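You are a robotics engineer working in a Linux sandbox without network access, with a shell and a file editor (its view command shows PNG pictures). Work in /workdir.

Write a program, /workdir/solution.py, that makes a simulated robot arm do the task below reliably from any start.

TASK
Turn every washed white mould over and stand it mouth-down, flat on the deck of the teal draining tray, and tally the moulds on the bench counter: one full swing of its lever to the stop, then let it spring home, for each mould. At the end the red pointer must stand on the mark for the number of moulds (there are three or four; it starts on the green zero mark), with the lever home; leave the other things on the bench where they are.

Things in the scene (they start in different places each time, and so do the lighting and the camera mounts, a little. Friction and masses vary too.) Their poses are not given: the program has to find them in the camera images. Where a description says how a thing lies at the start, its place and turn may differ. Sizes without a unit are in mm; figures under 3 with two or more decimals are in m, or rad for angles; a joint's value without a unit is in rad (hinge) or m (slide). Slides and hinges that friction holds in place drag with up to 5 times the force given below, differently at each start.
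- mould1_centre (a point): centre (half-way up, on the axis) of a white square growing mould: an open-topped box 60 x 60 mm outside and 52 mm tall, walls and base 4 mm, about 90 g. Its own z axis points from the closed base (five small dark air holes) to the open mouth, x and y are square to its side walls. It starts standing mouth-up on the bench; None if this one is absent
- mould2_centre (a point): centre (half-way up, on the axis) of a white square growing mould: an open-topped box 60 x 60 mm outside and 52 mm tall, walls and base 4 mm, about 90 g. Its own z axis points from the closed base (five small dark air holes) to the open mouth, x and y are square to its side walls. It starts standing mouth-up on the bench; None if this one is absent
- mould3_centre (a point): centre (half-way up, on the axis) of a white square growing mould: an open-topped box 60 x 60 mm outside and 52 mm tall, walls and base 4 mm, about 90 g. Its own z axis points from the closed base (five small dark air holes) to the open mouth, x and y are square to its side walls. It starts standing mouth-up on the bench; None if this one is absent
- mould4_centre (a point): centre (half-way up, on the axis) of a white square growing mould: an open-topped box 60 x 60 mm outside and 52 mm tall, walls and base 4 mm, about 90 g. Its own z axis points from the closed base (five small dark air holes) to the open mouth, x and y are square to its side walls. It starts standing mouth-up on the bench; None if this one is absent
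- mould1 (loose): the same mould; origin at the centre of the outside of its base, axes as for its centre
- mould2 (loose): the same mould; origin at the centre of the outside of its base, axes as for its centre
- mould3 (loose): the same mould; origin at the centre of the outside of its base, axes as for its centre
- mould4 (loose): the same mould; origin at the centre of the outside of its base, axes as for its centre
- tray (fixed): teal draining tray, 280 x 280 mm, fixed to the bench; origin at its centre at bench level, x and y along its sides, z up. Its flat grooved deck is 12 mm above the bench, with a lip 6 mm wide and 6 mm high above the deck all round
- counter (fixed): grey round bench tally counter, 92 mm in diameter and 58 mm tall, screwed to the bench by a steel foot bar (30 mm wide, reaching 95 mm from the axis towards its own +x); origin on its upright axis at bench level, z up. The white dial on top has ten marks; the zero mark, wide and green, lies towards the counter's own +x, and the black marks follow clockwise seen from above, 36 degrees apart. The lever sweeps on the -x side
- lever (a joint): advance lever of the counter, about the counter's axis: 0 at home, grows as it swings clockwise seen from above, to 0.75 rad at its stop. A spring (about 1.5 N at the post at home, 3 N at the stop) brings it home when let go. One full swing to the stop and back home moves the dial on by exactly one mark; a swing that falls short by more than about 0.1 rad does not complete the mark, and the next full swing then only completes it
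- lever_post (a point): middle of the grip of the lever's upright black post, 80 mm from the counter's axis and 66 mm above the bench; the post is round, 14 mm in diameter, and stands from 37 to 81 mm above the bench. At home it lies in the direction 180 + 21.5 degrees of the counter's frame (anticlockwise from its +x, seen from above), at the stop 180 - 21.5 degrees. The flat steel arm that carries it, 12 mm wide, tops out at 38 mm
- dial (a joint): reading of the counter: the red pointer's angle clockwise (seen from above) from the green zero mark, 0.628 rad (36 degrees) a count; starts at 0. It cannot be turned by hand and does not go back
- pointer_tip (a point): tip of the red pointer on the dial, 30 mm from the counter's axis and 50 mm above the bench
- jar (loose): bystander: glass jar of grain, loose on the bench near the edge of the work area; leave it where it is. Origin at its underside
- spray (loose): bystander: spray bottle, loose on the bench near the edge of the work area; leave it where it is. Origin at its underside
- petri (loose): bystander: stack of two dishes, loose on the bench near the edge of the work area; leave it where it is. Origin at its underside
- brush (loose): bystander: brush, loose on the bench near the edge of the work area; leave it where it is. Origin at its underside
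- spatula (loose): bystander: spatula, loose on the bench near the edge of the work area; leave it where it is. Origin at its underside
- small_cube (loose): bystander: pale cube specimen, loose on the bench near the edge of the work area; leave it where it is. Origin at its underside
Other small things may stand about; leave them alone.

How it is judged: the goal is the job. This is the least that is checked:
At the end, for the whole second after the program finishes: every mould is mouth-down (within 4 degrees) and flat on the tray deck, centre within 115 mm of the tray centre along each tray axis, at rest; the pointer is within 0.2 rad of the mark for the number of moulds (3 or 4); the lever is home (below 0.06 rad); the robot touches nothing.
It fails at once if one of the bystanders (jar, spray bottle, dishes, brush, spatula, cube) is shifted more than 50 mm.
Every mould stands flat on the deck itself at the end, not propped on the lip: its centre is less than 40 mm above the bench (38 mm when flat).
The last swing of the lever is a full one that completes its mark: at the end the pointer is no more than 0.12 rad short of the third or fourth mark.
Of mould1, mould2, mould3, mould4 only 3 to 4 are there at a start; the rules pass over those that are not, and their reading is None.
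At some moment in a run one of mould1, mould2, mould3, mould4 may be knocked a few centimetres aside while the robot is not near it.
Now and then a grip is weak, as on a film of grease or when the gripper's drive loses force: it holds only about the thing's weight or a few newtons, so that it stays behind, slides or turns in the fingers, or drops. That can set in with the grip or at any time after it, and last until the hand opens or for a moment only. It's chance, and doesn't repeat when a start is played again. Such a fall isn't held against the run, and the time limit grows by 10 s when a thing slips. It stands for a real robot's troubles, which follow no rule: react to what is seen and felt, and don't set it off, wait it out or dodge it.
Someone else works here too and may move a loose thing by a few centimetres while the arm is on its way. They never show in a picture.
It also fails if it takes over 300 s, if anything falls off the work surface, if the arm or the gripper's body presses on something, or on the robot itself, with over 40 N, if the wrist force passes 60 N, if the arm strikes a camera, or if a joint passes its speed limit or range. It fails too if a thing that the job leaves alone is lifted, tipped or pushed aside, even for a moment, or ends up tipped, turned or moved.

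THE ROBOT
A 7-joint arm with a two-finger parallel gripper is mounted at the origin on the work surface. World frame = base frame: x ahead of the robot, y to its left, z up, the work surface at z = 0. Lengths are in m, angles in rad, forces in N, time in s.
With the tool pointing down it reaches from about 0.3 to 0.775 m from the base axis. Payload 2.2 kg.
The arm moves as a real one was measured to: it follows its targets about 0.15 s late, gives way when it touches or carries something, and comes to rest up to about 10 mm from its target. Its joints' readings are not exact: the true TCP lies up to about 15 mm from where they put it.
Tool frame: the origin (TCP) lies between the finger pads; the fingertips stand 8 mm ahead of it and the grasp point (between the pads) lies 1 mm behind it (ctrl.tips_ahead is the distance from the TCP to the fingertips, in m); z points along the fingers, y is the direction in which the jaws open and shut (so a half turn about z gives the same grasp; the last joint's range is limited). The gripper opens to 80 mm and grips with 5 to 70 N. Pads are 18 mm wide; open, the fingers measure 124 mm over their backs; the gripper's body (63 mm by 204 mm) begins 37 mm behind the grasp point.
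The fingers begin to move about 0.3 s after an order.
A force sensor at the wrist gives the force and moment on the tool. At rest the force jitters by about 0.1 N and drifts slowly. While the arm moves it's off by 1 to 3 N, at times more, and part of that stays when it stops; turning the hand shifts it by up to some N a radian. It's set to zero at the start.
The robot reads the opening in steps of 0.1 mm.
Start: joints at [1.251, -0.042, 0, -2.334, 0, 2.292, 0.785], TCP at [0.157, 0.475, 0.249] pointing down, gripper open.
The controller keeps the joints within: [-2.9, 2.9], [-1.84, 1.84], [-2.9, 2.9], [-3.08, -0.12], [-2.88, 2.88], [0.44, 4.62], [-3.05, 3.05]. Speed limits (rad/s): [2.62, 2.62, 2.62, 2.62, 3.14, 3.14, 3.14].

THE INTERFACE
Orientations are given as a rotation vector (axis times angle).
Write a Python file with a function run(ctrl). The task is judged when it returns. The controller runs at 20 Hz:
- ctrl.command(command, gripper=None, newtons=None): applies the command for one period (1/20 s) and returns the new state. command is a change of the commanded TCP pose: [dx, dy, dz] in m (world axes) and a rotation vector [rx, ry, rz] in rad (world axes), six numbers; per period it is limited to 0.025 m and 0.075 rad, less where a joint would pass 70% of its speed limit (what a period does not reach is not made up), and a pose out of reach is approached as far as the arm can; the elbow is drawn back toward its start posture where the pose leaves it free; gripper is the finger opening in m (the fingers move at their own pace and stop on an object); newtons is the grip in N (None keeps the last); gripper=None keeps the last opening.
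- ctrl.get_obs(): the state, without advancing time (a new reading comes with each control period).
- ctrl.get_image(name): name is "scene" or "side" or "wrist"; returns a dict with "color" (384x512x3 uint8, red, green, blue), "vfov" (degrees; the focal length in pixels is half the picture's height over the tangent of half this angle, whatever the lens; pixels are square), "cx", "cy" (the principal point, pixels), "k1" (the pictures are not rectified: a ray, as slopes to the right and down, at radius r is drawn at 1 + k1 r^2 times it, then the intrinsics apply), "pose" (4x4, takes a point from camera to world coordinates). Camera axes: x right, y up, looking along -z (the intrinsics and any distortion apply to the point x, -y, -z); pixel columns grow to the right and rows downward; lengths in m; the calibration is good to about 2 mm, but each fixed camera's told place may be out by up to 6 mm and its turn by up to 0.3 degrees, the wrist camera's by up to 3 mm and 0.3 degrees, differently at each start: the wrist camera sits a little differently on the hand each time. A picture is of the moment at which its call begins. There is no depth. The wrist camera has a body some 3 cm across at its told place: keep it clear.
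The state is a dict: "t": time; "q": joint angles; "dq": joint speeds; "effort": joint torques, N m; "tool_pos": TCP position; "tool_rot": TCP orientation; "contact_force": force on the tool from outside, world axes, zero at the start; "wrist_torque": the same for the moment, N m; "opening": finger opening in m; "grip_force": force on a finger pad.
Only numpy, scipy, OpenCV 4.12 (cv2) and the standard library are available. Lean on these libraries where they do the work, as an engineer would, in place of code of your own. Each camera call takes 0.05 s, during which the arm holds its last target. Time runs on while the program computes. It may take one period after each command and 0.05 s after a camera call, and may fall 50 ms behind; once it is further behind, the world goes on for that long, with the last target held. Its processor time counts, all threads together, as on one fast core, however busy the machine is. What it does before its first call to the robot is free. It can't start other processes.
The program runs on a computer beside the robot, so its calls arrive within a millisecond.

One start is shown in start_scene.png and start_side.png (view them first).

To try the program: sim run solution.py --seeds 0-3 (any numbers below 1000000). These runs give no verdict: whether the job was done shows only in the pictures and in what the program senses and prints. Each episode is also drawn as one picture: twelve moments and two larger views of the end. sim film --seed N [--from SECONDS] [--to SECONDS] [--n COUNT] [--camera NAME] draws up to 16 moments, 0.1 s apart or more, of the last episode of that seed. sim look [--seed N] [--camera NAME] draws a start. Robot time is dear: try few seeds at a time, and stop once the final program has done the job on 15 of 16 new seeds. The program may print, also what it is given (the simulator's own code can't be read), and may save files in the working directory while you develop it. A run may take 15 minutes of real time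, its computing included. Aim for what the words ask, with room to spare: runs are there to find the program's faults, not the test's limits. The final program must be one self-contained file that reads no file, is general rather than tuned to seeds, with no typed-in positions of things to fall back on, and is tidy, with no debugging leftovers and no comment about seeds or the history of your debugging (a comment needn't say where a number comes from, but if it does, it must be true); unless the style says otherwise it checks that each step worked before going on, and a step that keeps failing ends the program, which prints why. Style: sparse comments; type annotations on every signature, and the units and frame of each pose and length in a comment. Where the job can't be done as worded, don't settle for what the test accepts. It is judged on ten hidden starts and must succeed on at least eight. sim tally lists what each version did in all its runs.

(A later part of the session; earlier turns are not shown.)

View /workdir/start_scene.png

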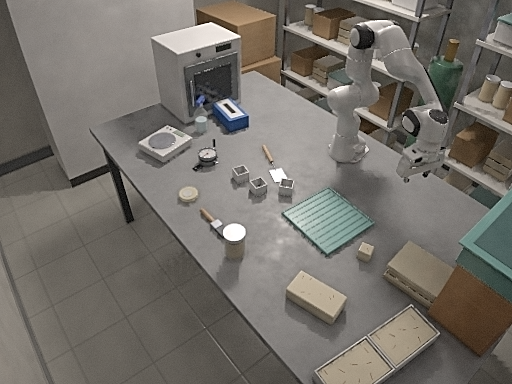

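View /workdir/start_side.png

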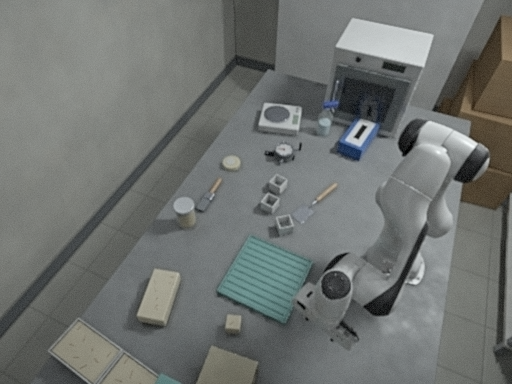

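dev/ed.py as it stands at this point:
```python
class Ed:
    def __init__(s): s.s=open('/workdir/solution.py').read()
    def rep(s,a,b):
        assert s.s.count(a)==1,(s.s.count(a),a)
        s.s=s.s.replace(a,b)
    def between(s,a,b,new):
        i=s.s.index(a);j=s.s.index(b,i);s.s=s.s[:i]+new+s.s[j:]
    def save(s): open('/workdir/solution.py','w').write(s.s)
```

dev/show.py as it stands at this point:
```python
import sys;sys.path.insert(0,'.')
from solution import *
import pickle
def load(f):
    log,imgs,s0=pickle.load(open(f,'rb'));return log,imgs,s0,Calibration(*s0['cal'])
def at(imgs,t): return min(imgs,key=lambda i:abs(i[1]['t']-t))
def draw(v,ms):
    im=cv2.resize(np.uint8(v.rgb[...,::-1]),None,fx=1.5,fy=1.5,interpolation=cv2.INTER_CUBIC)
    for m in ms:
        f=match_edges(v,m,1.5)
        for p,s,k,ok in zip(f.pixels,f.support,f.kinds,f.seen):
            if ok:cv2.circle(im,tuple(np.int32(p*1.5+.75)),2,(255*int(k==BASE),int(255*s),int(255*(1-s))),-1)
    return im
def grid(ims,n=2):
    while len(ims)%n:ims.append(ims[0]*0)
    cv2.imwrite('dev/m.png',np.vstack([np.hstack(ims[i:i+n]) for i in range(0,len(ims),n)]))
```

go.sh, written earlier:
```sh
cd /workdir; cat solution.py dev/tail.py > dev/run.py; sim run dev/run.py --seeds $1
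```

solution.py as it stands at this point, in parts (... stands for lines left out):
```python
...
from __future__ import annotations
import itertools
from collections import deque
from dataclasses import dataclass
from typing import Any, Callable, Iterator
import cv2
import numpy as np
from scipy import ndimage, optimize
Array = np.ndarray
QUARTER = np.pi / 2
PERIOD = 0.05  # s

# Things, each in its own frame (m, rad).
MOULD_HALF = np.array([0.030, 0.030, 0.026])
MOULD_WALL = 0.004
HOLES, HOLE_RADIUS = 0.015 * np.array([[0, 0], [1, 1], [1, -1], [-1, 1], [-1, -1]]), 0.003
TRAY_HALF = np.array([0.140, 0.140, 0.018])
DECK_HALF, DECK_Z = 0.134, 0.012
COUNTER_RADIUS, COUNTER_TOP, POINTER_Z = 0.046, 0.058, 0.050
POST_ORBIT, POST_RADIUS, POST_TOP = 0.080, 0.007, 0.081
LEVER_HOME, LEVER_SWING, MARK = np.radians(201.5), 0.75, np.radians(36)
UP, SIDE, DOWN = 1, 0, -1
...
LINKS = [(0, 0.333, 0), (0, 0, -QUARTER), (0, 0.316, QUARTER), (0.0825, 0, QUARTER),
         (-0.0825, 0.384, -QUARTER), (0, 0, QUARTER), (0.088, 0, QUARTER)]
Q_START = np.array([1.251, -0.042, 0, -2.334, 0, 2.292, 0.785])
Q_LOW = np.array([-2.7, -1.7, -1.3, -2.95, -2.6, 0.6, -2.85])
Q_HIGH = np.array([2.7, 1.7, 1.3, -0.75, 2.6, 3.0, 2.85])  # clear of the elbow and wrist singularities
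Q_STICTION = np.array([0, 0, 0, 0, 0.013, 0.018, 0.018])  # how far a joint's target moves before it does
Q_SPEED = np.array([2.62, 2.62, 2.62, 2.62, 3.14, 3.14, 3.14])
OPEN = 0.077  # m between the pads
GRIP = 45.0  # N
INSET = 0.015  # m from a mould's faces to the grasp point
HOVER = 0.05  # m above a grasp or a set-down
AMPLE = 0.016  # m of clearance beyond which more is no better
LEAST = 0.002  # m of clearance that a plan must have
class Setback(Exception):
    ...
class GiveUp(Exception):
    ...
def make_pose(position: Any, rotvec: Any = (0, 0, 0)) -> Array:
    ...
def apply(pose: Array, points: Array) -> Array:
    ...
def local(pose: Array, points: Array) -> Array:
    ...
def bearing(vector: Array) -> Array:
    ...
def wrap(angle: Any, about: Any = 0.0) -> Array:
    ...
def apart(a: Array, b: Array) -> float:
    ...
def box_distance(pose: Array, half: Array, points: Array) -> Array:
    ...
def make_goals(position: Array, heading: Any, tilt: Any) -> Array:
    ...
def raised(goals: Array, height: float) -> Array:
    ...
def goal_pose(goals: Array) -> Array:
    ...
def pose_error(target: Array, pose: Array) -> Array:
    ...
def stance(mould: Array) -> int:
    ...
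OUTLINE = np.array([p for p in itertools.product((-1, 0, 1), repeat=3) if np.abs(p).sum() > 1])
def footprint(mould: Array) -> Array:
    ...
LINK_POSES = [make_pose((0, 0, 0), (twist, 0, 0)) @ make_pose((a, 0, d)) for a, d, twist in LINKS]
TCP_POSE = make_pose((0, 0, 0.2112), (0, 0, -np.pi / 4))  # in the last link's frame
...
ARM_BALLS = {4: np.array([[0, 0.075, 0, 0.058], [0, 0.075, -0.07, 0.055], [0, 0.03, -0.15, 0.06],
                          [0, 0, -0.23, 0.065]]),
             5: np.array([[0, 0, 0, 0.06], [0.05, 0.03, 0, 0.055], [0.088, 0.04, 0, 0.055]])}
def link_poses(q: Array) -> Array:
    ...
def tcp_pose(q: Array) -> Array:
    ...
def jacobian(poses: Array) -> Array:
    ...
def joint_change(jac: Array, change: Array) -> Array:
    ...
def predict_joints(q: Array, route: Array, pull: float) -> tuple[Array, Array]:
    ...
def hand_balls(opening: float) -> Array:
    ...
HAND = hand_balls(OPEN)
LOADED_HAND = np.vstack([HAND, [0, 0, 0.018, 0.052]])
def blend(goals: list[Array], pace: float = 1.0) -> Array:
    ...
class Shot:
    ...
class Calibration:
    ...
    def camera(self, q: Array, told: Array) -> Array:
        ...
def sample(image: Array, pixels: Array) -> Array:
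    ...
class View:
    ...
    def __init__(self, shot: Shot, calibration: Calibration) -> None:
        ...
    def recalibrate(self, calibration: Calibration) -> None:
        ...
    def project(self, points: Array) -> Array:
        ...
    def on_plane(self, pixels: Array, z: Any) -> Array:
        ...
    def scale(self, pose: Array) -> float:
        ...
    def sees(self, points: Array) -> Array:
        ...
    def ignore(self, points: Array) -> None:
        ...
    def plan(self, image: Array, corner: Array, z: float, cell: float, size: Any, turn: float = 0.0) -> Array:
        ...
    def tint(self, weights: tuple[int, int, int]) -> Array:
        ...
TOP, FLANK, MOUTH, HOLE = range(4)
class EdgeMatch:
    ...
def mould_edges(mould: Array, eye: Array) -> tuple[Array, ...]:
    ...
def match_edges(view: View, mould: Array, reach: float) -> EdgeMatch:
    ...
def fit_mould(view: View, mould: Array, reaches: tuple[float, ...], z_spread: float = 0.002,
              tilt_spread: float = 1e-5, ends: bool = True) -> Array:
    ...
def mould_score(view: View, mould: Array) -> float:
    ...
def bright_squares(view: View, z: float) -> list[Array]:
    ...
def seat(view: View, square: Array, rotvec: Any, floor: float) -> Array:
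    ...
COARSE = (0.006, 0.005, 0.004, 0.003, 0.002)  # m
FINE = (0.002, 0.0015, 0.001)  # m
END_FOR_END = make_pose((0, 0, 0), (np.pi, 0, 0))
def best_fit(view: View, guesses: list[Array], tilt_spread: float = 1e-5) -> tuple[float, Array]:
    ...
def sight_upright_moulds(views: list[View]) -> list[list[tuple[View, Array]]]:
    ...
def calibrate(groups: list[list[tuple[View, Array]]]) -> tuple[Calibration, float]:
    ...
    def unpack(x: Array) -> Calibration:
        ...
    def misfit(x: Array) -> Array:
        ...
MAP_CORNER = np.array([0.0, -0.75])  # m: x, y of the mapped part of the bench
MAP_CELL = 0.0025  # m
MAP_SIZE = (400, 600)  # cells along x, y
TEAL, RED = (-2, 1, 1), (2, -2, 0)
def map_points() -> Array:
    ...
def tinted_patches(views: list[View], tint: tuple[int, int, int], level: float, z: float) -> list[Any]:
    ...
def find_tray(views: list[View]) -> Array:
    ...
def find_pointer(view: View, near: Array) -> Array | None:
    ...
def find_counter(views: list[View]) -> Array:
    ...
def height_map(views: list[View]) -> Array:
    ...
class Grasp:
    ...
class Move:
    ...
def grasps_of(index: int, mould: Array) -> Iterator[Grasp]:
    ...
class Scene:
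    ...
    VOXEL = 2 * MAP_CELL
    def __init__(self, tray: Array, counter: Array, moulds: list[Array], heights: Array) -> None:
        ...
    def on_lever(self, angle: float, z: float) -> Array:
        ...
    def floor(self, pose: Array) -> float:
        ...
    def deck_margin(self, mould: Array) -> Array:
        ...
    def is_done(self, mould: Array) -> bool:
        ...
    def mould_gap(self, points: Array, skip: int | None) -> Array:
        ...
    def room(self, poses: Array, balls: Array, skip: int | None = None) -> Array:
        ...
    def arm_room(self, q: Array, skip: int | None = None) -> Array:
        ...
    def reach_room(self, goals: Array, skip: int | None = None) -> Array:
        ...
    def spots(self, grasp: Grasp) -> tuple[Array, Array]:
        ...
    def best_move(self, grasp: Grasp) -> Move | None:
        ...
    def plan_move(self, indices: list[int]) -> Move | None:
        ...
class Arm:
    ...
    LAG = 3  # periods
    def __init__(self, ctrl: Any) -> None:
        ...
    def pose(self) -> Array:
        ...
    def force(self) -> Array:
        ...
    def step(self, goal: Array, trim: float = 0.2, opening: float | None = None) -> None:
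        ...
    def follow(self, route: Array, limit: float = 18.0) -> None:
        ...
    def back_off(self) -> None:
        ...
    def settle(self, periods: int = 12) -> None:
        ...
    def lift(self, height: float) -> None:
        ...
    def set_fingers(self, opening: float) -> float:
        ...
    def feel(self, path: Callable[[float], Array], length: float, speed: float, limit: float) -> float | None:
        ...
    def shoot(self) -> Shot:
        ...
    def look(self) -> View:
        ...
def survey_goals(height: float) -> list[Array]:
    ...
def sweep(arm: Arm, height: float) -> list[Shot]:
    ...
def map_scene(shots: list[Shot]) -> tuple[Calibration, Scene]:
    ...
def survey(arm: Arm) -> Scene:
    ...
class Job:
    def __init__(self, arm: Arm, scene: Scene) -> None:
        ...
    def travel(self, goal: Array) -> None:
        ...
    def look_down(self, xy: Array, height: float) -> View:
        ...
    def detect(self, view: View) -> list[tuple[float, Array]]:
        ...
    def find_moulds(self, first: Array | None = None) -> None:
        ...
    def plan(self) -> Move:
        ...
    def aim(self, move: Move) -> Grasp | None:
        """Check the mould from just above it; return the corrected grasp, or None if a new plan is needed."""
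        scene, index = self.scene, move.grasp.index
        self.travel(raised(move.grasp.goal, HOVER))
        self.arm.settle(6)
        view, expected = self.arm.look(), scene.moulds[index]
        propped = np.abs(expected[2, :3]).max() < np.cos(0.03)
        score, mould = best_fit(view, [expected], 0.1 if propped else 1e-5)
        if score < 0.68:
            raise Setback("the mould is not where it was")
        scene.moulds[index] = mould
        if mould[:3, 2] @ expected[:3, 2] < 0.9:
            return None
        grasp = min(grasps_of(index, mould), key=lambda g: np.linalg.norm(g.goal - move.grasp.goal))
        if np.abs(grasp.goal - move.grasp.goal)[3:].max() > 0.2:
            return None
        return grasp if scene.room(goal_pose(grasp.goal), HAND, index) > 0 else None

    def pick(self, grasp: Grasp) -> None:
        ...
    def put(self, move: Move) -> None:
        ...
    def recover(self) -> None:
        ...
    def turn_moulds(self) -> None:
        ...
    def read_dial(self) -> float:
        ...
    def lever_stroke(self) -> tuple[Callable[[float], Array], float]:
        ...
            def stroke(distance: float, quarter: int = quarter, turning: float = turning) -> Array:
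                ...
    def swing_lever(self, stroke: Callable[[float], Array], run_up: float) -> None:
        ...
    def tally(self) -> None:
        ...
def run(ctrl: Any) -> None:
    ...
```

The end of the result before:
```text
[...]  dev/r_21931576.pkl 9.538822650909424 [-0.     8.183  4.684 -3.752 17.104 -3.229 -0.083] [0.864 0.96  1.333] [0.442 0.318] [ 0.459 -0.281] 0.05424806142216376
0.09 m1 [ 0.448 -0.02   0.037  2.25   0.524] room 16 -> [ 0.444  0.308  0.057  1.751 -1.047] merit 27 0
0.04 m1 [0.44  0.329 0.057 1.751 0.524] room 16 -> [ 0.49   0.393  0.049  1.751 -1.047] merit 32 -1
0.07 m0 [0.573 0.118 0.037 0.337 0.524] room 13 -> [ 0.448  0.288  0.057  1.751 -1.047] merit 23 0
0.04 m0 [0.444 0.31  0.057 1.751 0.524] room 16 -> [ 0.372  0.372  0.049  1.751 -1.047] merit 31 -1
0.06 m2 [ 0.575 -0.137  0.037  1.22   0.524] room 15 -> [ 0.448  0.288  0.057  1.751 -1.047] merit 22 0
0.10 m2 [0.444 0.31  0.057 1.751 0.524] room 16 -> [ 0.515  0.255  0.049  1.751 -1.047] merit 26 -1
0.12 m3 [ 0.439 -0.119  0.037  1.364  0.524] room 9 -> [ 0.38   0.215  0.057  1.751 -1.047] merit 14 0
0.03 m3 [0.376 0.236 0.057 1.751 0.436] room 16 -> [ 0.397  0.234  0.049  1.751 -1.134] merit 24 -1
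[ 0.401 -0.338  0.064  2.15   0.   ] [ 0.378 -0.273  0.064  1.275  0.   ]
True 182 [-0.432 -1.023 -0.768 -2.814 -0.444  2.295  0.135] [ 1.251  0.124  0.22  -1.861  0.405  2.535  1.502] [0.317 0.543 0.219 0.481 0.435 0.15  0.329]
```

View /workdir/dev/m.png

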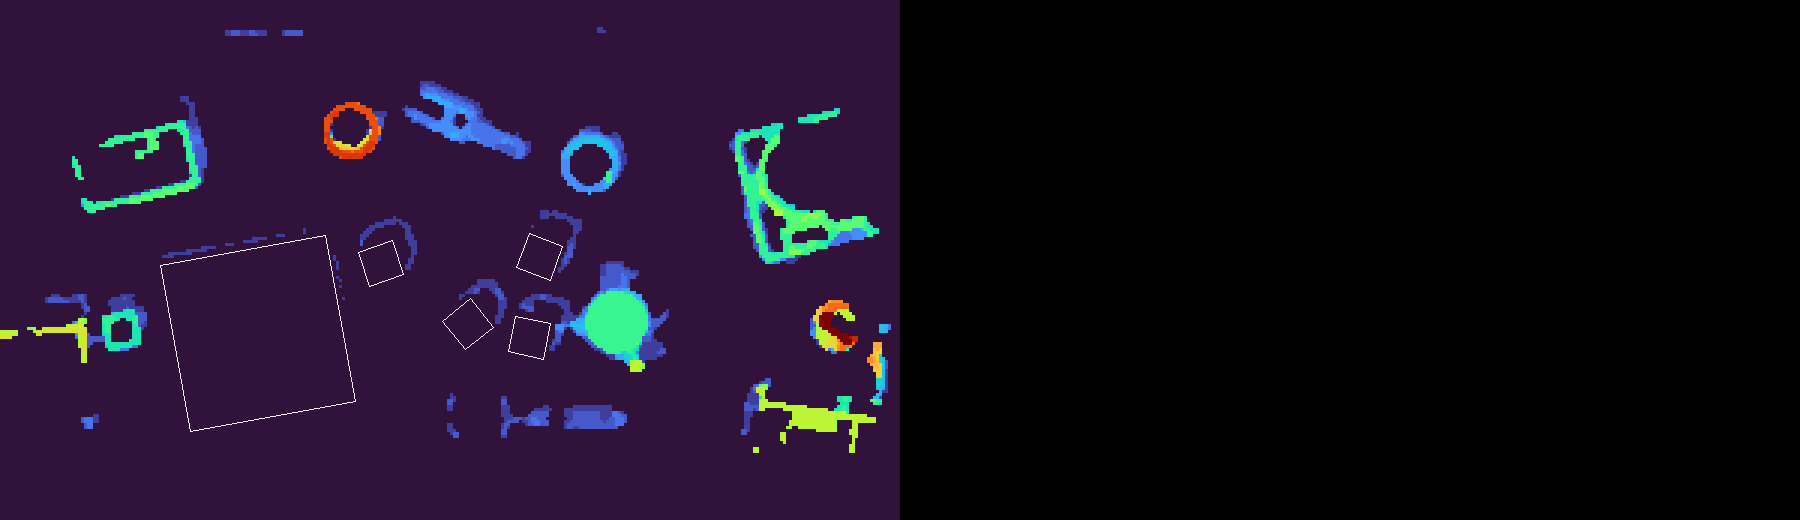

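```bash
cd /workdir; python3 - <<'E'
import sys;sys.path.insert(0,'dev')
from ed import Ed
e=Ed()
e.rep("[-1, -1]]), 0.003","[-1, -1]]), 0.0032")
e.rep('''        score, mould = best_fit(view, [expected], 0.1 if propped else 1e-5)
''','''        guesses = [make_pose((x, y, 0)) @ expected for x, y in itertools.product((0, -0.005, 0.005), repeat=2)]
        score, mould = best_fit(view, guesses, 0.1 if propped else 1e-5)
''')
e.save()
E
sh dev/go.sh 1
```

```text
seed 1: ran (160.98 s, 8.48 s of it while the program computed)
  peaks (forces smoothed over 0.04 s; joint_speed as a share of its limit): {'wrist_N': 13.44, 'joint_speed': 0.58}; upsets: ['mould3 knocked at 44.2 s']
  printed:
    cal [ 0.     8.745  4.609 -3.138 17.464 -3.224 -0.131] [1.022 0.878 1.481] tray [0.442 0.318] counter [ 0.459 -0.281] [array([0.558, 0.113, 0.026]), array([ 0.458, -0.032,  0.026]), array([ 0.57 , -0.152,  0.026]), array([ 0.435, -0.134,  0.026])]
    [11.3] plan m1 [ 0.448 -0.02   0.037  2.247  0.524] room 16 -> [ 0.444  0.307  0.057  1.751 -1.047] merit 27 cpu 0.15
    [20.5] aim [ 0.791 -2.26   1.066  9.737  0.   ] sc 0.97 cpu 0.21
    [28.3]  feel 0.033 0.042 [-5.208 -4.518  9.395] err [ 2.247  1.3   -5.649 -1.824 -2.252  3.728] grip 44.9 0.059739999999999994
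    [29.5] plan m1 [0.44  0.329 0.057 1.751 0.524] room 16 -> [ 0.49   0.393  0.049  1.751 -1.047] merit 32 cpu 0.05
    [32.2] aim [-2.535 -5.024  1.839 -0.987  0.   ] sc 0.83 cpu 0.22
    [39.0]  feel 0.0315 0.042 [-8.302 -8.972 17.467] err [ 2.446  1.354 -5.162 -6.628 -6.183 11.908] grip 44.8 0.059739999999999994
    [41.3] detect ['0.95 -1@[485. 406.  40.] t0'] cpu 0.31
    [42.6] detect ['0.97 1@[559. 110.  27.] t0'] cpu 0.40
    [44.0] detect ['0.97 1@[ 436. -138.   26.] t0', '0.91 1@[ 570. -155.   27.] t0'] cpu 0.45
    [44.0] plan m0 [0.554 0.124 0.038 1.911 0.349] room 15 -> [ 0.451  0.268  0.057  1.751 -1.222] merit 26 cpu 0.17
    [46.1] aim [-0.025  1.686  0.645  3.566  0.   ] sc 0.90 cpu 0.26
    [52.9]  feel 0.033 0.042 [-5.63  -6.909 18.075] err [ 1.641  0.582 -4.805 -2.066 -0.674  1.216] grip 45.0 0.059739999999999994
    [54.1] plan m0 [0.447 0.29  0.057 1.751 0.524] room 16 -> [ 0.372  0.371  0.049  1.751 -1.047] merit 31 cpu 0.04
    [56.9] aim [-2.368  0.315  1.58  -2.395 -0.   ] sc 0.82 cpu 0.28
    [64.7]  feel 0.0315 0.042 [-4.887 -9.929 19.657] err [ 1.164  0.833 -4.905 -2.237 -7.774  4.298] grip 44.9 0.059739999999999994
    [67.4] detect ['0.96 -1@[367. 385.  39.] t0', '0.97 -1@[485. 406.  40.] t0'] cpu 0.29
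    [69.4] detect ['0.92 1@[532. -97.  26.] t0', '0.97 1@[ 436. -138.   26.] t0'] cpu 0.33
    [69.4] plan m3 [ 0.537 -0.083  0.037  1.225  0.524] room 16 -> [ 0.451  0.268  0.057  1.751 -1.047] merit 23 cpu 0.04
    [71.6] aim [-0.07   2.52   1.436 -6.064  0.   ] sc 0.84 cpu 0.18
    [78.9]  feel 0.033 0.042 [-8.188 -8.502 16.785] err [ 2.125  0.531 -5.497 -5.815 -2.782  8.367] grip 44.9 0.059739999999999994
    [80.1] plan m3 [0.447 0.29  0.057 1.751 0.524] room 16 -> [ 0.515  0.255  0.049  1.751 -1.047] merit 26 cpu 0.09
    [82.7] aim [ -2.616   0.035   1.247 -11.917   0.   ] sc 0.85 cpu 0.27
    [89.5]  feel 0.033 0.042 [-6.335 -3.782 10.431] err [ 3.572  0.842 -6.212 -9.832 -1.194 13.271] grip 44.9 0.059739999999999994
    [91.9] detect ['0.93 -1@[367. 386.  40.] t0', '0.97 -1@[508. 268.  40.] t0', '0.96 -1@[484. 406.  39.] t0'] cpu 0.65
    [94.0] detect ['0.97 1@[ 436. -138.   27.] t0'] cpu 0.28
    [94.0] plan m1 [ 0.439 -0.123  0.038  1.348  0.349] room 14 -> [ 0.38   0.214  0.057  1.751 -1.222] merit 16 cpu 0.13
    [96.1] aim [-0.017  2.362  0.684  2.645  0.   ] sc 0.93 cpu 0.23
    [104.0]  feel 0.0345 0.042 [-4.718 -6.588 14.895] err [ 1.608  0.392 -5.394  0.368 -2.221 15.016] grip 44.9 0.059739999999999994
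    [105.1] plan m1 [0.376 0.236 0.057 1.751 0.436] room 14 -> [ 0.397  0.234  0.049  1.751 -1.134] merit 23 cpu 0.04
    [108.6] aim [ -2.965   0.823   1.157 -12.608   0.   ] sc 0.85 cpu 0.27
    [116.5]  feel 0.0345 0.042 [-2.26  -0.655  4.772] err [ 2.249  0.959 -6.352 -0.778 -1.024 11.187] grip 45.0 0.059739999999999994
    [119.1] detect ['0.96 -1@[367. 385.  39.] t0', '0.98 -1@[390. 248.  40.] t0', '0.97 -1@[508. 268.  40.] t0', '0.95 -1@[485. 406.  40.] t0'] cpu 0.78
    [121.7] read_dial -0.0013369578246310793 cpu 0.12
    [126.9]  feel 0.08 0.094 [  0.561 -11.033  -4.874] err [  2.169   7.449  -0.999  14.384 -15.835 -63.04 ] grip 5.0 0.000412
    [130.6] read_dial 0.9747727553840637 cpu 0.05
    [135.7]  feel 0.08 0.094 [ 1.89  -8.114 -4.671] err [  2.26    7.477  -0.829  12.572 -16.39  -60.649] grip 3.6 0.000412
    [139.4] read_dial 1.9910216328548969 cpu 0.05
    [144.5]  feel 0.08 0.094 [ 0.718 -9.997 -5.353] err [  2.305   7.458  -0.803  12.425 -16.894 -61.411] grip 3.6 0.000412
    [148.2] read_dial 2.986913303420742 cpu 0.05
    [153.3]  feel 0.08 0.094 [ 1.11  -8.834 -4.935] err [  2.305   7.478  -0.804  12.444 -16.887 -61.406] grip 3.5 0.000412
    [157.0] read_dial 3.991139418413983 cpu 0.06
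    the dial reads 3.99
    [159.2] detect ['0.99 -1@[390. 247.  39.] t0', '0.96 -1@[368. 384.  39.] t0', '0.98 -1@[509. 268.  39.] t0', '0.97 -1@[485. 406.  39.] t0'] cpu 0.68
    4 moulds are mouth-down on the tray and tallied
    /workdir/dev/r_21962285.pkl
seed 1 drawn, picture: /workdir/pics/film_8_1.png
1 run
```

View /workdir/pics/film_8_1.png

```bash
cd /workdir; cat > dev/t5.py <<'E'
import sys;sys.path.insert(0,'dev')
from show import *
np.set_printoptions(precision=1,suppress=True,linewidth=190)
log,imgs,s0,cal=load(sys.argv[1])
a,b,k=map(float,sys.argv[2:5])
for i,l in enumerate(log):
    if a<l['t']<b and i%k==0:
        T=tcp_pose(l['q']+cal.joints);e=pose_error(goal_pose(log[i-3]['goal']),T)
        print(f"{l['t']:.2f}",l['goal']*[1e3,1e3,1e3,57.3,57.3],'etool',e[:3]@T[:3,:3]*1e3,e[3:]*1e3,'F',l['contact_force'],f"{l['opening']*1e3:.1f} {l['grip_force']:.0f} q3 {l['q'][2]:.2f} q6 {l['q'][5]:.2f}")
E
python3 dev/t5.py dev/r_21962285.pkl 45.5 54 2;python3 dev/t5.py dev/r_21962285.pkl 124 128.5 2
```

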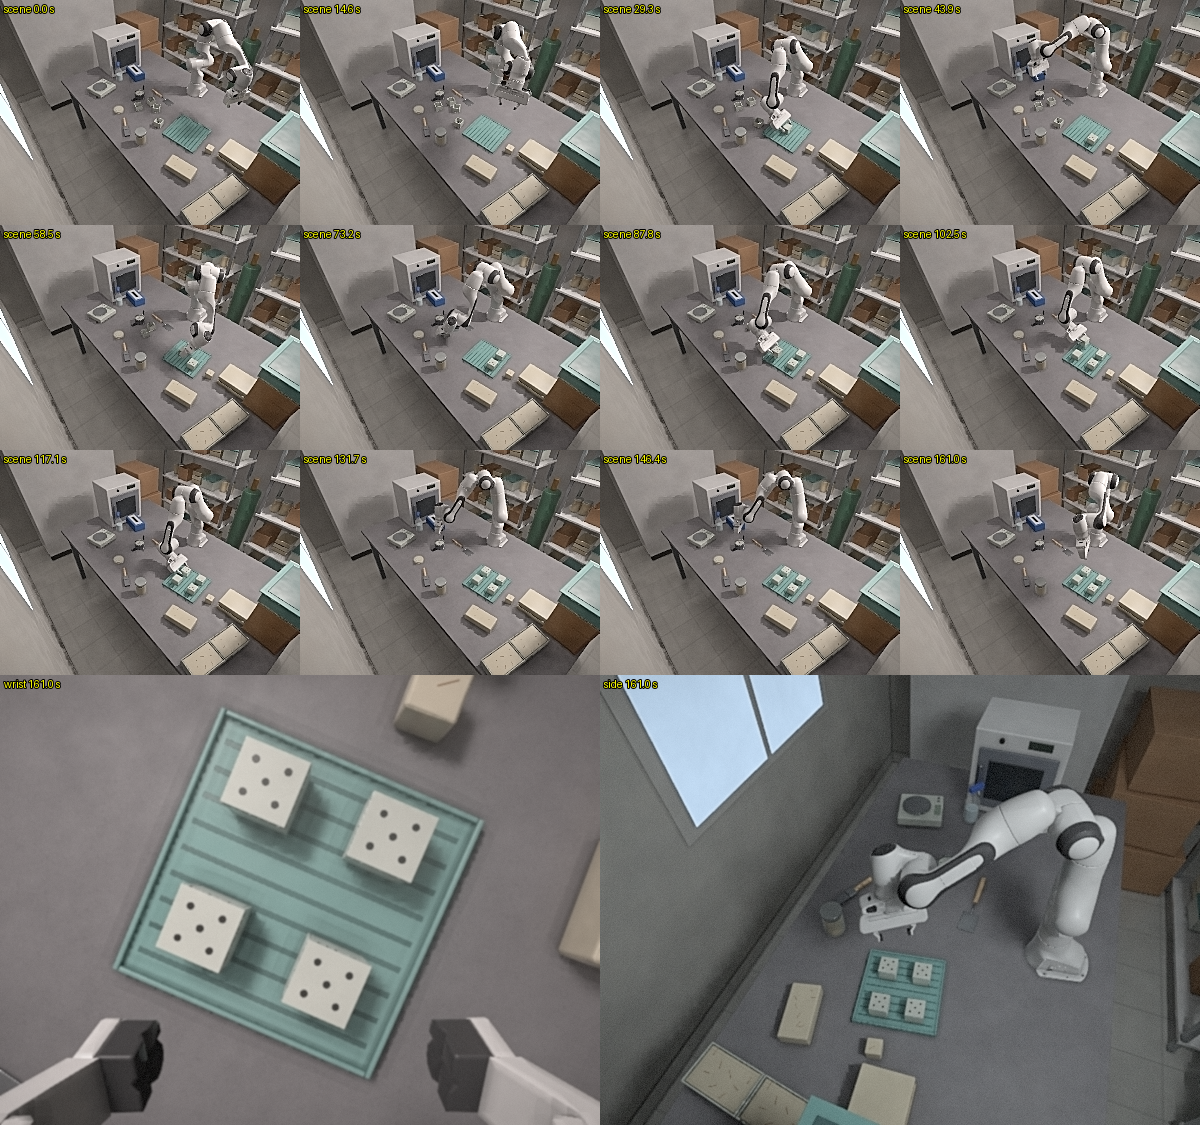

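```text
45.52 [548.6  85.6 114.4 109.5  20. ] etool [-23.7   4.4   0.1] [ 0.8  2.1 -6.9] F [-0.9  0.3  0.4] 77.0 0 q3 0.07 q6 2.52
45.62 [551.7 107.3  99.3 109.5  20. ] etool [-21.1   4.    0.4] [-4.5  2.  -6. ] F [ 0.4 -0.6  1.2] 77.0 0 q3 0.07 q6 2.52
45.73 [553.8 121.5  89.5 109.5  20. ] etool [-17.9   2.9   0.2] [-6.3  2.7 -7.3] F [-0.1  0.2 -1.2] 77.0 0 q3 0.07 q6 2.52
45.83 [554.1 124.1  87.7 109.5  20. ] etool [-11.6   2.8  -1.5] [-6.5  1.1 -6.4] F [ 0.1  2.  -0.9] 77.0 0 q3 0.07 q6 2.52
45.92 [554.1 124.1  87.7 109.5  20. ] etool [-5.   0.1 -4.9] [-2.1  2.3 -4.7] F [ 0.4  1.4 -1. ] 77.0 0 q3 0.05 q6 2.52
46.02 [554.1 124.1  87.7 109.5  20. ] etool [ 0.1 -4.5 -7.2] [2.2 8.9 1.9] F [ 0.8  0.3 -0.4] 77.0 0 q3 0.04 q6 2.52
46.23 [554.1 124.1  87.7 109.5  20. ] etool [ 4.7 -8.2 -6. ] [ 6.8 18.4  5.3] F [0.2 0.5 0.6] 77.0 0 q3 0.02 q6 2.52
46.33 [554.1 124.9  81.  109.6  20. ] etool [ 3.  -8.5 -5.3] [ 8.  18.7  1.5] F [-0.1  0.5  0.2] 77.0 0 q3 0.02 q6 2.52
46.43 [554.1 125.8  74.4 109.7  20. ] etool [ 1.4 -7.8 -3.5] [10.8 17.2 -3. ] F [-0.2  1.1  0.4] 77.0 0 q3 0.01 q6 2.52
46.53 [554.1 125.8  74.4 109.7  20. ] etool [ 2.9 -4.6  2.6] [16.4 10.7 -5.4] F [-0.2  1.   0.7] 77.0 0 q3 0.01 q6 2.52
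46.63 [554.1 125.8  74.4 109.7  20. ] etool [ 1.7 -1.3  2. ] [21.2  4.8 -7.6] F [-0.   0.3 -0.4] 77.0 0 q3 -0.00 q6 2.52
46.73 [554.1 125.8  74.4 109.7  20. ] etool [0.5 0.8 0.4] [21.4  2.7 -7.2] F [ 0.2 -0.   0.1] 77.0 0 q3 -0.01 q6 2.52
46.83 [554.1 125.8  71.9 109.7  20. ] etool [ 0.1  1.7 -0.4] [19.   3.2 -4.4] F [0.3 0.4 0.2] 77.0 0 q3 -0.02 q6 2.53
46.93 [554.1 125.8  66.9 109.7  20. ] etool [-0.4  2.2 -1.9] [16.5  4.  -2.3] F [-0.2  0.9  1.1] 77.0 0 q3 -0.03 q6 2.54
47.03 [554.1 125.8  61.9 109.7  20. ] etool [-0.2  2.7 -1.1] [14.1  2.9 -1.9] F [-0.4  0.9  1.1] 77.0 0 q3 -0.04 q6 2.55
47.13 [554.1 125.8  56.9 109.7  20. ] etool [-0.8  3.6 -1.8] [11.3  0.7 -2.7] F [ 0.3  0.9 -0.1] 77.0 0 q3 -0.05 q6 2.56
47.23 [554.1 125.8  51.9 109.7  20. ] etool [-1.5  4.6 -3. ] [ 8.2 -1.6 -3.7] F [0.2 0.6 1.1] 77.0 0 q3 -0.06 q6 2.57
47.33 [554.1 125.8  46.9 109.7  20. ] etool [-1.7  4.9 -3.4] [ 5.7 -2.6 -4.4] F [-0.   0.1  1. ] 77.0 0 q3 -0.07 q6 2.59
47.43 [554.1 125.8  41.9 109.7  20. ] etool [-1.6  4.2 -3.2] [ 4.  -2.5 -4.3] F [ 0.3 -0.2  1.1] 77.0 0 q3 -0.08 q6 2.60
47.53 [554.1 125.8  38.4 109.7  20. ] etool [-1.4  3.2 -2.7] [ 2.9 -2.3 -3.9] F [0.8 0.7 1.1] 77.0 0 q3 -0.08 q6 2.60
47.63 [554.1 125.8  38.4 109.7  20. ] etool [-0.9  1.9 -1.6] [ 2.2 -1.9 -2.6] F [-0.1  0.1 -0. ] 77.0 0 q3 -0.09 q6 2.61
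47.73 [554.1 125.8  38.4 109.7  20. ] etool [-0.9  0.2 -1.9] [1.9 0.1 0.5] F [-0.1  1.   0.2] 77.0 0 q3 -0.10 q6 2.61
47.83 [554.1 125.8  38.4 109.7  20. ] etool [-0.7 -1.3 -1.5] [1.6 2.9 4.3] F [0.2 0.5 0.8] 77.0 0 q3 -0.10 q6 2.61
47.93 [554.1 125.8  38.4 109.7  20. ] etool [-0.4 -2.1 -0.8] [1.6 5.1 7.9] F [0.5 0.3 0.4] 77.0 0 q3 -0.11 q6 2.61
48.03 [554.1 125.8  38.4 109.7  20. ] etool [-0.2 -2.2 -0.6] [ 2.1  6.  10.8] F [0.3 0.4 0.7] 77.0 0 q3 -0.12 q6 2.61
48.13 [554.1 125.8  38.4 109.7  20. ] etool [-0.1 -2.4 -0.4] [ 2.6  7.  13.5] F [0.3 0.3 0.3] 77.0 0 q3 -0.12 q6 2.61
48.23 [554.1 125.8  38.4 109.7  20. ] etool [ 0.  -2.5 -0.2] [ 3.   8.1 16. ] F [0.4 0.6 0.5] 74.9 0 q3 -0.13 q6 2.61
48.33 [554.1 125.8  38.4 109.7  20. ] etool [ 0.1 -2.7  0.1] [ 3.4  9.2 18.2] F [0.2 0.4 0.5] 66.1 0 q3 -0.13 q6 2.61
48.43 [554.1 125.8  38.4 109.7  20. ] etool [ 0.1 -2.8  0.2] [ 3.7  9.5 19.5] F [-0.1  0.5  1.4] 59.7 45 q3 -0.14 q6 2.61
48.53 [554.1 125.8  38.4 109.7  20. ] etool [ 0.1 -2.8  0.2] [ 4.1  9.4 20. ] F [-0.   0.4  0.7] 59.7 45 q3 -0.14 q6 2.62
48.63 [554.1 125.8  40.5 109.7  20. ] etool [ 0.2 -2.9  0.2] [ 4.3  9.2 20.3] F [0.  0.6 0. ] 59.7 45 q3 -0.15 q6 2.62
48.73 [554.1 125.8  56.1 109.7  20. ] etool [ 0.8 -2.8  0.2] [ 3.4  5.1 16.1] F [-0.1  0.5 -0.7] 59.7 45 q3 -0.15 q6 2.62
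48.83 [554.1 125.8  80.9 109.7  20. ] etool [ 1.4 -3.9 -3.7] [ 0.8 -0.1 10.8] F [-0.7  0.3 -3.6] 59.7 45 q3 -0.15 q6 2.61
48.93 [554.1 125.8 104.6 109.7  20. ] etool [ 2.6 -7.8 -6.8] [1.5 1.3 7.9] F [ 0.5  1.2 -3.3] 59.7 45 q3 -0.15 q6 2.58
49.03 [554.1 125.8 117.6 109.7  20. ] etool [  5.4 -12.3  -3.5] [4.8 7.3 6.6] F [ 2.1 -0.5  0.4] 59.7 45 q3 -0.15 q6 2.53
49.13 [554.  126.  118.3 109.7  19.9] etool [  6.4 -11.    2.8] [6.6 8.1 6. ] F [ 2.1 -1.3  2.1] 59.7 45 q3 -0.15 q6 2.48
49.23 [552.7 127.8 118.2 109.6  18.7] etool [ 4.  -4.7 10.4] [-1.1  4.9  3.4] F [ 1.4 -0.3  0.4] 59.7 45 q3 -0.15 q6 2.47
49.33 [550.1 131.3 117.9 109.3  16.5] etool [-1.2  2.2 12.6] [-6.8 -5.3  2.5] F [-0.7  0.  -0.2] 59.7 45 q3 -0.14 q6 2.47
49.43 [546.4 136.5 117.5 109.   13.2] etool [-6.6  6.   9.6] [ -8.  -13.5   2.5] F [-0.2  0.3 -1.8] 59.7 45 q3 -0.14 q6 2.48
49.53 [541.5 143.2 117.  108.6   8.9] etool [-9.4  7.2  5.5] [-11.1 -18.    3.2] F [ 0.4  0.6 -1. ] 59.7 45 q3 -0.12 q6 2.50
49.63 [535.7 151.3 116.3 108.    3.8] etool [-9.1  6.3  1.8] [-16.6 -20.6   5.3] F [-1.2 -0.1 -1.6] 59.7 45 q3 -0.09 q6 2.52
49.73 [529.  160.5 115.6 107.4  -2. ] etool [-7.6  4.5 -1.2] [-23.5 -22.8   7.8] F [ 0.8 -1.  -0.9] 59.7 45 q3 -0.04 q6 2.54
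49.83 [521.7 170.7 114.8 106.7  -8.4] etool [-6.6  3.1 -3.3] [-31.  -25.3   9.9] F [ 1.3  0.2 -1.4] 59.7 45 q3 0.02 q6 2.55
49.93 [513.9 181.5 113.9 106.  -15.3] etool [-6.4  2.4 -4.2] [-38.8 -25.7  11.8] F [ 1.4  0.4 -0.6] 59.7 45 q3 0.09 q6 2.55
50.03 [505.8 192.7 113.  105.3 -22.3] etool [-5.8  1.8 -4.5] [-44.4 -17.3  15.5] F [ 1.4  1.8 -1.4] 59.7 45 q3 0.16 q6 2.55
50.13 [497.6 204.  112.1 104.5 -29.5] etool [-4.2  4.  -5.1] [-41.2 -11.7  21.5] F [ 0.9 -0.4 -1.2] 59.7 45 q3 0.23 q6 2.54
50.23 [489.6 215.1 111.2 103.8 -36.5] etool [-3.6 10.8 -6. ] [-35.8 -24.1  20.4] F [ 0.4 -1.1 -2. ] 59.7 45 q3 0.29 q6 2.49
50.33 [481.9 225.8 110.4 103.1 -43.3] etool [-5.2 15.2 -5.4] [-33.2 -29.3  15.7] F [-0.1 -0.2 -1.9] 59.7 45 q3 0.34 q6 2.44
50.43 [474.7 235.7 109.6 102.4 -49.6] etool [-7.7 15.8 -4.7] [-32.  -26.2  11.6] F [0.2 0.4 0.3] 59.7 45 q3 0.37 q6 2.38
50.53 [468.2 244.6 108.9 101.9 -55.2] etool [-8.9 14.8 -5.1] [-29.7 -20.9   9. ] F [ 1.2 -0.2 -2.1] 59.7 45 q3 0.41 q6 2.32
50.63 [462.7 252.4 108.2 101.3 -60.1] etool [-8.2 13.6 -6. ] [-26.8 -15.9   7.8] F [ 0.7  1.4 -0.9] 59.7 45 q3 0.43 q6 2.27
50.73 [458.1 258.7 107.7 100.9 -64.1] etool [-7.1 10.6 -6.2] [-25.6 -10.5   8.4] F [-0.4 -0.9 -1.6] 59.7 45 q3 0.44 q6 2.22
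50.83 [454.6 263.5 107.4 100.6 -67.2] etool [-6.   6.2 -5.8] [-25.7  -5.2  10.5] F [ 0.2  0.1 -1. ] 59.7 45 q3 0.46 q6 2.18
50.93 [452.4 266.6 107.1 100.4 -69.1] etool [-4.8  1.8 -4.8] [-26.3  -0.7  13.2] F [ 1.1  0.7 -0.7] 59.7 45 q3 0.47 q6 2.14
51.03 [451.4 267.9 107.  100.3 -70. ] etool [-3.4 -2.  -3.4] [-26.9   2.6  15.6] F [-0.8  0.  -1.5] 59.7 45 q3 0.47 q6 2.11
51.13 [451.4 268.  104.9 100.3 -70. ] etool [-2.  -4.6 -1.7] [-26.7   5.2  17.3] F [-0.1  0.8 -1.4] 59.7 45 q3 0.47 q6 2.10
51.23 [451.4 268.   92.8 100.3 -70. ] etool [ 1.1 -5.8 -0.4] [-26.6   8.6  20.1] F [ 0.6  0.5 -1.4] 59.7 45 q3 0.47 q6 2.10
51.33 [451.4 268.   85.  100.3 -70. ] etool [ 1.1 -4.9  1.8] [-27.5  10.8  22.3] F [ 0.8  0.  -0.7] 59.7 45 q3 0.47 q6 2.10
51.43 [451.4 268.   85.  100.3 -70. ] etool [-1.5 -2.9  3.8] [-29.2   9.2  23.6] F [ 0.3 -0.3 -1.5] 59.7 45 q3 0.47 q6 2.11
51.53 [451.4 268.   85.  100.3 -70. ] etool [ 1.9 -1.3  1.8] [-33.3   5.8  23.2] F [ 0.9 -1.  -1.8] 59.7 45 q3 0.47 q6 2.11
51.63 [451.4 268.   85.  100.3 -70. ] etool [ 4.2 -1.   0.5] [-36.    3.6  23.3] F [ 0.3 -0.1 -1.9] 59.7 45 q3 0.47 q6 2.11
51.73 [451.4 268.   85.  100.3 -70. ] etool [ 3.9 -1.8  0.3] [-36.7   4.7  23.3] F [ 0.2 -0.  -1.6] 59.7 45 q3 0.47 q6 2.11
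51.83 [451.4 268.   85.  100.3 -70. ] etool [ 2.9 -2.6 -0.5] [-37.3   7.2  21.7] F [ 0.4 -0.2 -0.8] 59.7 45 q3 0.47 q6 2.11
51.93 [451.4 268.   82.  100.3 -70. ] etool [ 2.4 -2.8 -1.7] [-36.2   8.8  19.9] F [-0.1 -0.  -1.3] 59.7 45 q3 0.47 q6 2.11
52.03 [451.4 268.   79.  100.3 -70. ] etool [ 1.5 -2.5 -1.9] [-31.6  10.6  17.7] F [-0.2 -0.  -1.2] 59.7 45 q3 0.47 q6 2.12
52.13 [451.4 268.   76.  100.3 -70. ] etool [-0.3 -2.2 -1.2] [-25.8  13.2  14.2] F [ 0.1 -0.4 -1.6] 59.7 45 q3 0.47 q6 2.12
52.23 [451.4 268.   73.  100.3 -70. ] etool [-1.4 -1.5 -0.4] [-19.9  14.9  10.6] F [ 0.4 -0.2 -1.2] 59.7 45 q3 0.47 q6 2.13
52.33 [451.4 268.   70.  100.3 -70. ] etool [-1.5 -0.1 -0.1] [-14.6  13.4   7.5] F [ 0.4  0.  -1.3] 59.7 45 q3 0.47 q6 2.13
52.43 [451.4 268.   67.  100.3 -70. ] etool [-0.6  1.7 -0.2] [-10.    9.4   5.2] F [-0.2  0.5 -1.3] 59.7 45 q3 0.47 q6 2.14
52.53 [451.4 268.   64.  100.3 -70. ] etool [ 0.4  3.5 -0.5] [-6.1  4.8  3.3] F [ 0.1 -0.2 -1.1] 59.7 45 q3 0.47 q6 2.15
52.63 [451.4 268.   61.  100.3 -70. ] etool [ 1.   4.  -0.4] [-3.6  2.   2. ] F [-0.3 -1.2 -0.9] 59.7 45 q3 0.47 q6 2.15
52.73 [451.4 268.   58.  100.3 -70. ] etool [ 1.2  3.2 -0.1] [-2.2  0.7  1.5] F [-0.3  0.  -1.2] 59.7 45 q3 0.47 q6 2.15
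52.83 [451.4 268.   55.  100.3 -70. ] etool [ 1.4  2.1 -0.1] [-1.6 -0.   1.3] F [ 0.6  0.4 -1.5] 59.7 45 q3 0.47 q6 2.16
52.93 [451.4 268.   52.  100.3 -70. ] etool [-0.3  1.7  0.3] [-2.9 -0.4 -0.2] F [-4.2 -4.7 11.7] 59.7 45 q3 0.47 q6 2.16
53.03 [449.8 267.4  56.8 100.3 -70. ] etool [-3.2  1.8  1.3] [-3.1 -0.1 -1.1] F [-3.  -4.   9.2] 59.7 45 q3 0.47 q6 2.15
53.13 [449.8 267.4  56.8 100.3 -70. ] etool [-0.2  0.  -0.1] [-3.1 -0.1 -1.1] F [-2.9 -4.1  9.1] 59.7 45 q3 0.47 q6 2.15
53.23 [449.8 267.4  56.8 100.3 -70. ] etool [-0.2  0.  -0.1] [-3.1 -0.1 -1.1] F [-2.9 -4.2  9. ] 59.7 45 q3 0.47 q6 2.15
53.33 [449.8 267.4  56.8 100.3 -70. ] etool [-0.1  0.  -0.4] [-3.4 -0.4 -1.2] F [ 0.2 -0.1 -0.1] 65.9 0 q3 0.47 q6 2.15
53.43 [449.8 267.4  56.8 100.3 -70. ] etool [ 0.2  0.1 -0.5] [-3.7 -1.  -1.1] F [-0.1 -0.1 -0.1] 74.6 0 q3 0.47 q6 2.15
53.53 [449.8 267.4  56.8 100.3 -70. ] etool [ 0.2  0.  -0.5] [-3.8 -1.1 -1.1] F [ 0.1  0.  -0.1] 76.7 0 q3 0.47 q6 2.15
53.63 [449.8 267.4  56.8 100.3 -70. ] etool [ 0.2 -0.  -0.5] [-3.8 -1.  -1.1] F [ 0.2  0.  -0.1] 76.9 0 q3 0.47 q6 2.15
53.73 [449.8 267.4  58.9 100.3 -70. ] etool [ 0.1 -0.  -0.6] [-4.  -1.  -1.2] F [ 0.1 -0.1 -0.2] 77.0 0 q3 0.47 q6 2.15
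53.83 [449.8 267.4  74.1 100.3 -70. ] etool [-1.7 -0.3 -2.1] [-5.8 -4.5 -2.1] F [ 0.4 -0.9 -1.5] 77.0 0 q3 0.47 q6 2.15
53.93 [449.8 267.4  96.1 100.3 -70. ] etool [-3.5 -2.9 -7. ] [-17.1 -15.   -3.2] F [-0.  -0.3 -2.1] 77.0 0 q3 0.48 q6 2.15
124.08 [ 401.  -338.4   96.   123.2    0. ] etool [-5.8  1.5  5. ] [ -9.5   5.4 -30.2] F [-0.1  0.4  1.5] 0.4 0 q3 -0.10 q6 2.62
124.18 [ 401.  -338.4   90.   123.2    0. ] etool [-6.   2.2  3.8] [ -8.4   4.9 -28.6] F [0.5 0.6 1.1] 0.4 0 q3 -0.09 q6 2.64
124.28 [ 401.  -338.4   84.   123.2    0. ] etool [-6.3  2.4  0.9] [ -6.7   4.2 -26.6] F [0.4 0.4 0.8] 0.4 0 q3 -0.09 q6 2.66
124.38 [ 401.  -338.4   78.   123.2    0. ] etool [-6.5  2.3 -1.6] [ -4.9   3.7 -24.5] F [0.7 0.8 0.5] 0.4 0 q3 -0.08 q6 2.68
124.48 [ 401.  -338.4   72.   123.2    0. ] etool [-5.6  1.8 -2.8] [ -3.2   3.6 -22.2] F [1.6 0.1 0.7] 0.4 0 q3 -0.08 q6 2.69
124.58 [ 401.  -338.4   66.   123.2    0. ] etool [-4.1  1.4 -3.1] [ -2.    3.4 -19.8] F [0.7 0.7 0.6] 0.4 0 q3 -0.08 q6 2.71
124.68 [ 401.  -338.4   64.   123.2    0. ] etool [-2.7  1.1 -2.8] [ -1.4   3.  -17.5] F [-0.6  1.6  0. ] 0.4 0 q3 -0.08 q6 2.72
124.78 [ 401.  -338.4   64.   123.2    0. ] etool [-1.   0.7 -1.6] [ -1.    2.8 -14.8] F [-0.   0.7 -0.3] 0.4 0 q3 -0.07 q6 2.72
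124.88 [ 401.  -338.4   64.   123.2    0. ] etool [ 0.9 -0.1 -2.4] [ -0.3   4.  -11.7] F [0.8 0.2 0.4] 0.4 0 q3 -0.07 q6 2.72
124.98 [ 401.  -338.4   64.   123.2    0. ] etool [ 2.4 -0.8 -1.6] [ 1.3  6.4 -8.5] F [ 0.1  0.  -0.1] 0.4 0 q3 -0.07 q6 2.72
125.08 [ 398.2 -335.4   64.   120.3    0. ] etool [ 2.7 -1.  -1.4] [1.6 7.  6.4] F [1.2 0.4 0.3] 0.4 0 q3 -0.07 q6 2.72
125.18 [ 395.6 -332.3   64.   117.4    0. ] etool [ 3.8 -1.3 -2. ] [ 0.4  5.6 27.6] F [ 1.3 -0.1  1.3] 0.4 0 q3 -0.07 q6 2.72
125.28 [ 393.1 -329.    64.   114.6    0. ] etool [ 4.5 -1.3 -4. ] [-3.6  0.6 31.3] F [ 0.5 -0.4  0.5] 0.4 0 q3 -0.07 q6 2.72
125.38 [ 390.8 -325.7   64.   111.7    0. ] etool [ 4.  -1.8 -6.6] [-6.4 -3.7 32.7] F [ 0.9  0.4 -0.6] 0.4 0 q3 -0.07 q6 2.73
125.48 [ 388.7 -322.2   64.   108.8    0. ] etool [ 3.  -2.3 -7.9] [-6.1 -6.8 32.9] F [-0.2  0.8 -0.1] 0.4 0 q3 -0.08 q6 2.73
125.58 [ 386.7 -318.6   64.   106.     0. ] etool [ 2.9 -2.3 -7. ] [-2.  -7.1 33.2] F [ 1.1 -0.8 -1.8] 0.4 1 q3 -0.09 q6 2.74
125.68 [ 384.9 -315.    64.   103.1    0. ] etool [ 2.4 -1.9 -5.4] [ 1.2 -8.1 33.6] F [ 1.9 -1.1 -1.9] 0.4 1 q3 -0.09 q6 2.75
125.78 [ 383.4 -311.2   64.   100.3    0. ] etool [ 1.9 -1.4 -3.6] [ 4.4 -8.4 34.1] F [ 2.4 -3.2 -2.5] 0.4 2 q3 -0.10 q6 2.75
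125.88 [ 381.9 -307.4   64.    97.4    0. ] etool [ 1.7 -1.  -2.3] [ 7.5 -8.5 34.6] F [ 1.6 -3.7 -3.9] 0.4 2 q3 -0.11 q6 2.76
125.98 [ 380.7 -303.5   64.    94.5    0. ] etool [ 1.1 -0.5 -1.5] [ 9.2 -9.5 35. ] F [ 1.2 -3.2 -3.4] 0.4 2 q3 -0.12 q6 2.76
126.08 [ 379.7 -299.5   64.    91.7    0. ] etool [ 0.2 -0.1 -0.8] [ 10.2 -10.8  35.2] F [ 2.1 -3.2 -3. ] 0.4 2 q3 -0.13 q6 2.77
126.18 [ 378.9 -295.5   64.    88.8    0. ] etool [-0.6  0.3 -0.3] [ 11.  -11.8  35.4] F [ 1.8 -4.1 -1.9] 0.4 2 q3 -0.13 q6 2.77
126.28 [ 378.3 -291.5   64.    85.9    0. ] etool [-1.1  0.5  0.1] [ 11.7 -12.7  35.6] F [ 2.7 -4.6 -3.4] 0.4 2 q3 -0.14 q6 2.78
126.38 [ 377.9 -287.4   64.    83.1    0. ] etool [-1.4  0.8  0.4] [ 12.3 -13.5  35.7] F [ 2.7 -4.2 -3.2] 0.4 2 q3 -0.14 q6 2.78
126.48 [ 377.7 -283.4   64.    80.2    0. ] etool [-1.5  0.9  0.7] [ 12.8 -14.1  35.8] F [ 2.1 -4.9 -2. ] 0.4 2 q3 -0.15 q6 2.79
126.58 [ 377.7 -279.3   64.    77.3    0. ] etool [-1.5  1.   0.8] [ 13.2 -14.7  35.8] F [ 1.5 -6.4 -1.8] 0.4 2 q3 -0.15 q6 2.79
126.68 [ 377.9 -275.2   64.    74.5    0. ] etool [-1.4  1.1  0.9] [ 13.5 -15.3  35.8] F [ 2.4 -4.7 -1.9] 0.4 2 q3 -0.15 q6 2.79
126.78 [ 378.3 -271.2   64.    71.6    0. ] etool [-1.4  1.1  0.9] [ 13.7 -15.8  35.6] F [ 1.7 -5.3 -2.3] 0.4 2 q3 -0.16 q6 2.79
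126.88 [ 378.9 -267.1   64.    68.7    0. ] etool [-1.4  1.1  1. ] [ 13.6 -16.   35.8] F [ 2.2 -5.6 -2.9] 0.4 2 q3 -0.16 q6 2.80
126.98 [ 379.7 -263.1   64.    65.9    0. ] etool [1.7 0.9 0.9] [ 16.3 -14.9  38.2] F [ 0.3 -9.9 -1.6] 0.4 5 q3 -0.16 q6 2.80
127.08 [ 379.6 -263.6   64.    66.2    0. ] etool [5.6 0.2 0.9] [ 18.7 -13.7  30.6] F [ -2.  -12.   -1.7] 0.4 6 q3 -0.17 q6 2.81
127.18 [ 378.9 -267.1   64.    68.7    0. ] etool [ 7.6 -0.3  0.9] [ 19.4 -12.7  10.3] F [ -0.4 -11.   -2.1] 0.4 5 q3 -0.17 q6 2.81
127.28 [ 378.  -273.9   64.    73.5    0. ] etool [5.9 0.  1. ] [ 20.1 -11.8  -3.6] F [  1.8 -10.2  -5.3] 0.4 5 q3 -0.17 q6 2.81
127.38 [ 377.7 -283.4   64.    80.2    0. ] etool [1.1 0.9 1.2] [ 18.4  -9.  -14.4] F [ 1.7 -4.4 -1.3] 0.4 2 q3 -0.16 q6 2.81
127.48 [ 378.8 -294.6   64.    88.1    0. ] etool [-5.6  1.8  1.4] [ 13.3  -4.1 -19.5] F [ 2.3 -2.4 -0.3] 0.4 1 q3 -0.13 q6 2.81
127.58 [ 381.6 -306.4   64.    96.7    0. ] etool [-9.9  3.3  2.4] [  8.1  -0.1 -18.8] F [ 0.7 -1.2 -0.6] 0.4 1 q3 -0.11 q6 2.81
127.68 [ 386.1 -317.4   64.   105.     0. ] etool [-10.3   4.3   4.7] [  5.9   1.3 -14.1] F [ 0.6 -1.2 -2.6] 0.4 1 q3 -0.08 q6 2.79
127.78 [ 391.4 -326.5   64.   112.4    0. ] etool [-8.6  4.4  6.4] [  5.6   2.1 -10.1] F [ 0.4 -0.5 -0.4] 0.4 1 q3 -0.06 q6 2.77
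127.88 [ 396.3 -333.1   64.   118.2    0. ] etool [-6.4  3.4  6.5] [ 5.3  2.4 -8.3] F [ 0.8 -0.8  0.9] 0.4 0 q3 -0.03 q6 2.75
127.98 [ 399.8 -337.1   64.   121.9    0. ] etool [-3.8  1.5  5.4] [ 4.9  3.  -8.1] F [ 0.7 -1.8  1.1] 0.4 0 q3 -0.01 q6 2.74
128.08 [ 401.  -338.4   64.   123.2    0. ] etool [-1.7 -0.9  2.4] [ 1.7  1.9 -9.3] F [-0.5  0.   0.3] 0.4 0 q3 0.01 q6 2.72
128.18 [ 401.  -338.4   64.   123.2    0. ] etool [-0.2 -3.  -1.8] [ -2.2  -0.3 -13.9] F [1.6 0.6 0.1] 0.4 0 q3 0.02 q6 2.72
128.28 [ 401.  -338.4   64.   123.2    0. ] etool [ 2.2 -3.7 -5. ] [ -4.2  -2.3 -30.8] F [0.7 0.  1. ] 0.4 0 q3 0.02 q6 2.71
128.38 [ 401.  -338.4   72.1  123.2    0. ] etool [ 3.7 -3.2 -5.5] [ -5.   -3.1 -39.2] F [0.  1.  0.2] 0.4 0 q3 0.02 q6 2.71
128.48 [ 401.  -338.4   91.1  123.2    0. ] etool [ 6.8 -2.8 -3.7] [ -4.   -2.4 -39.4] F [ 0.7  1.1 -1.5] 0.4 0 q3 0.02 q6 2.70
```

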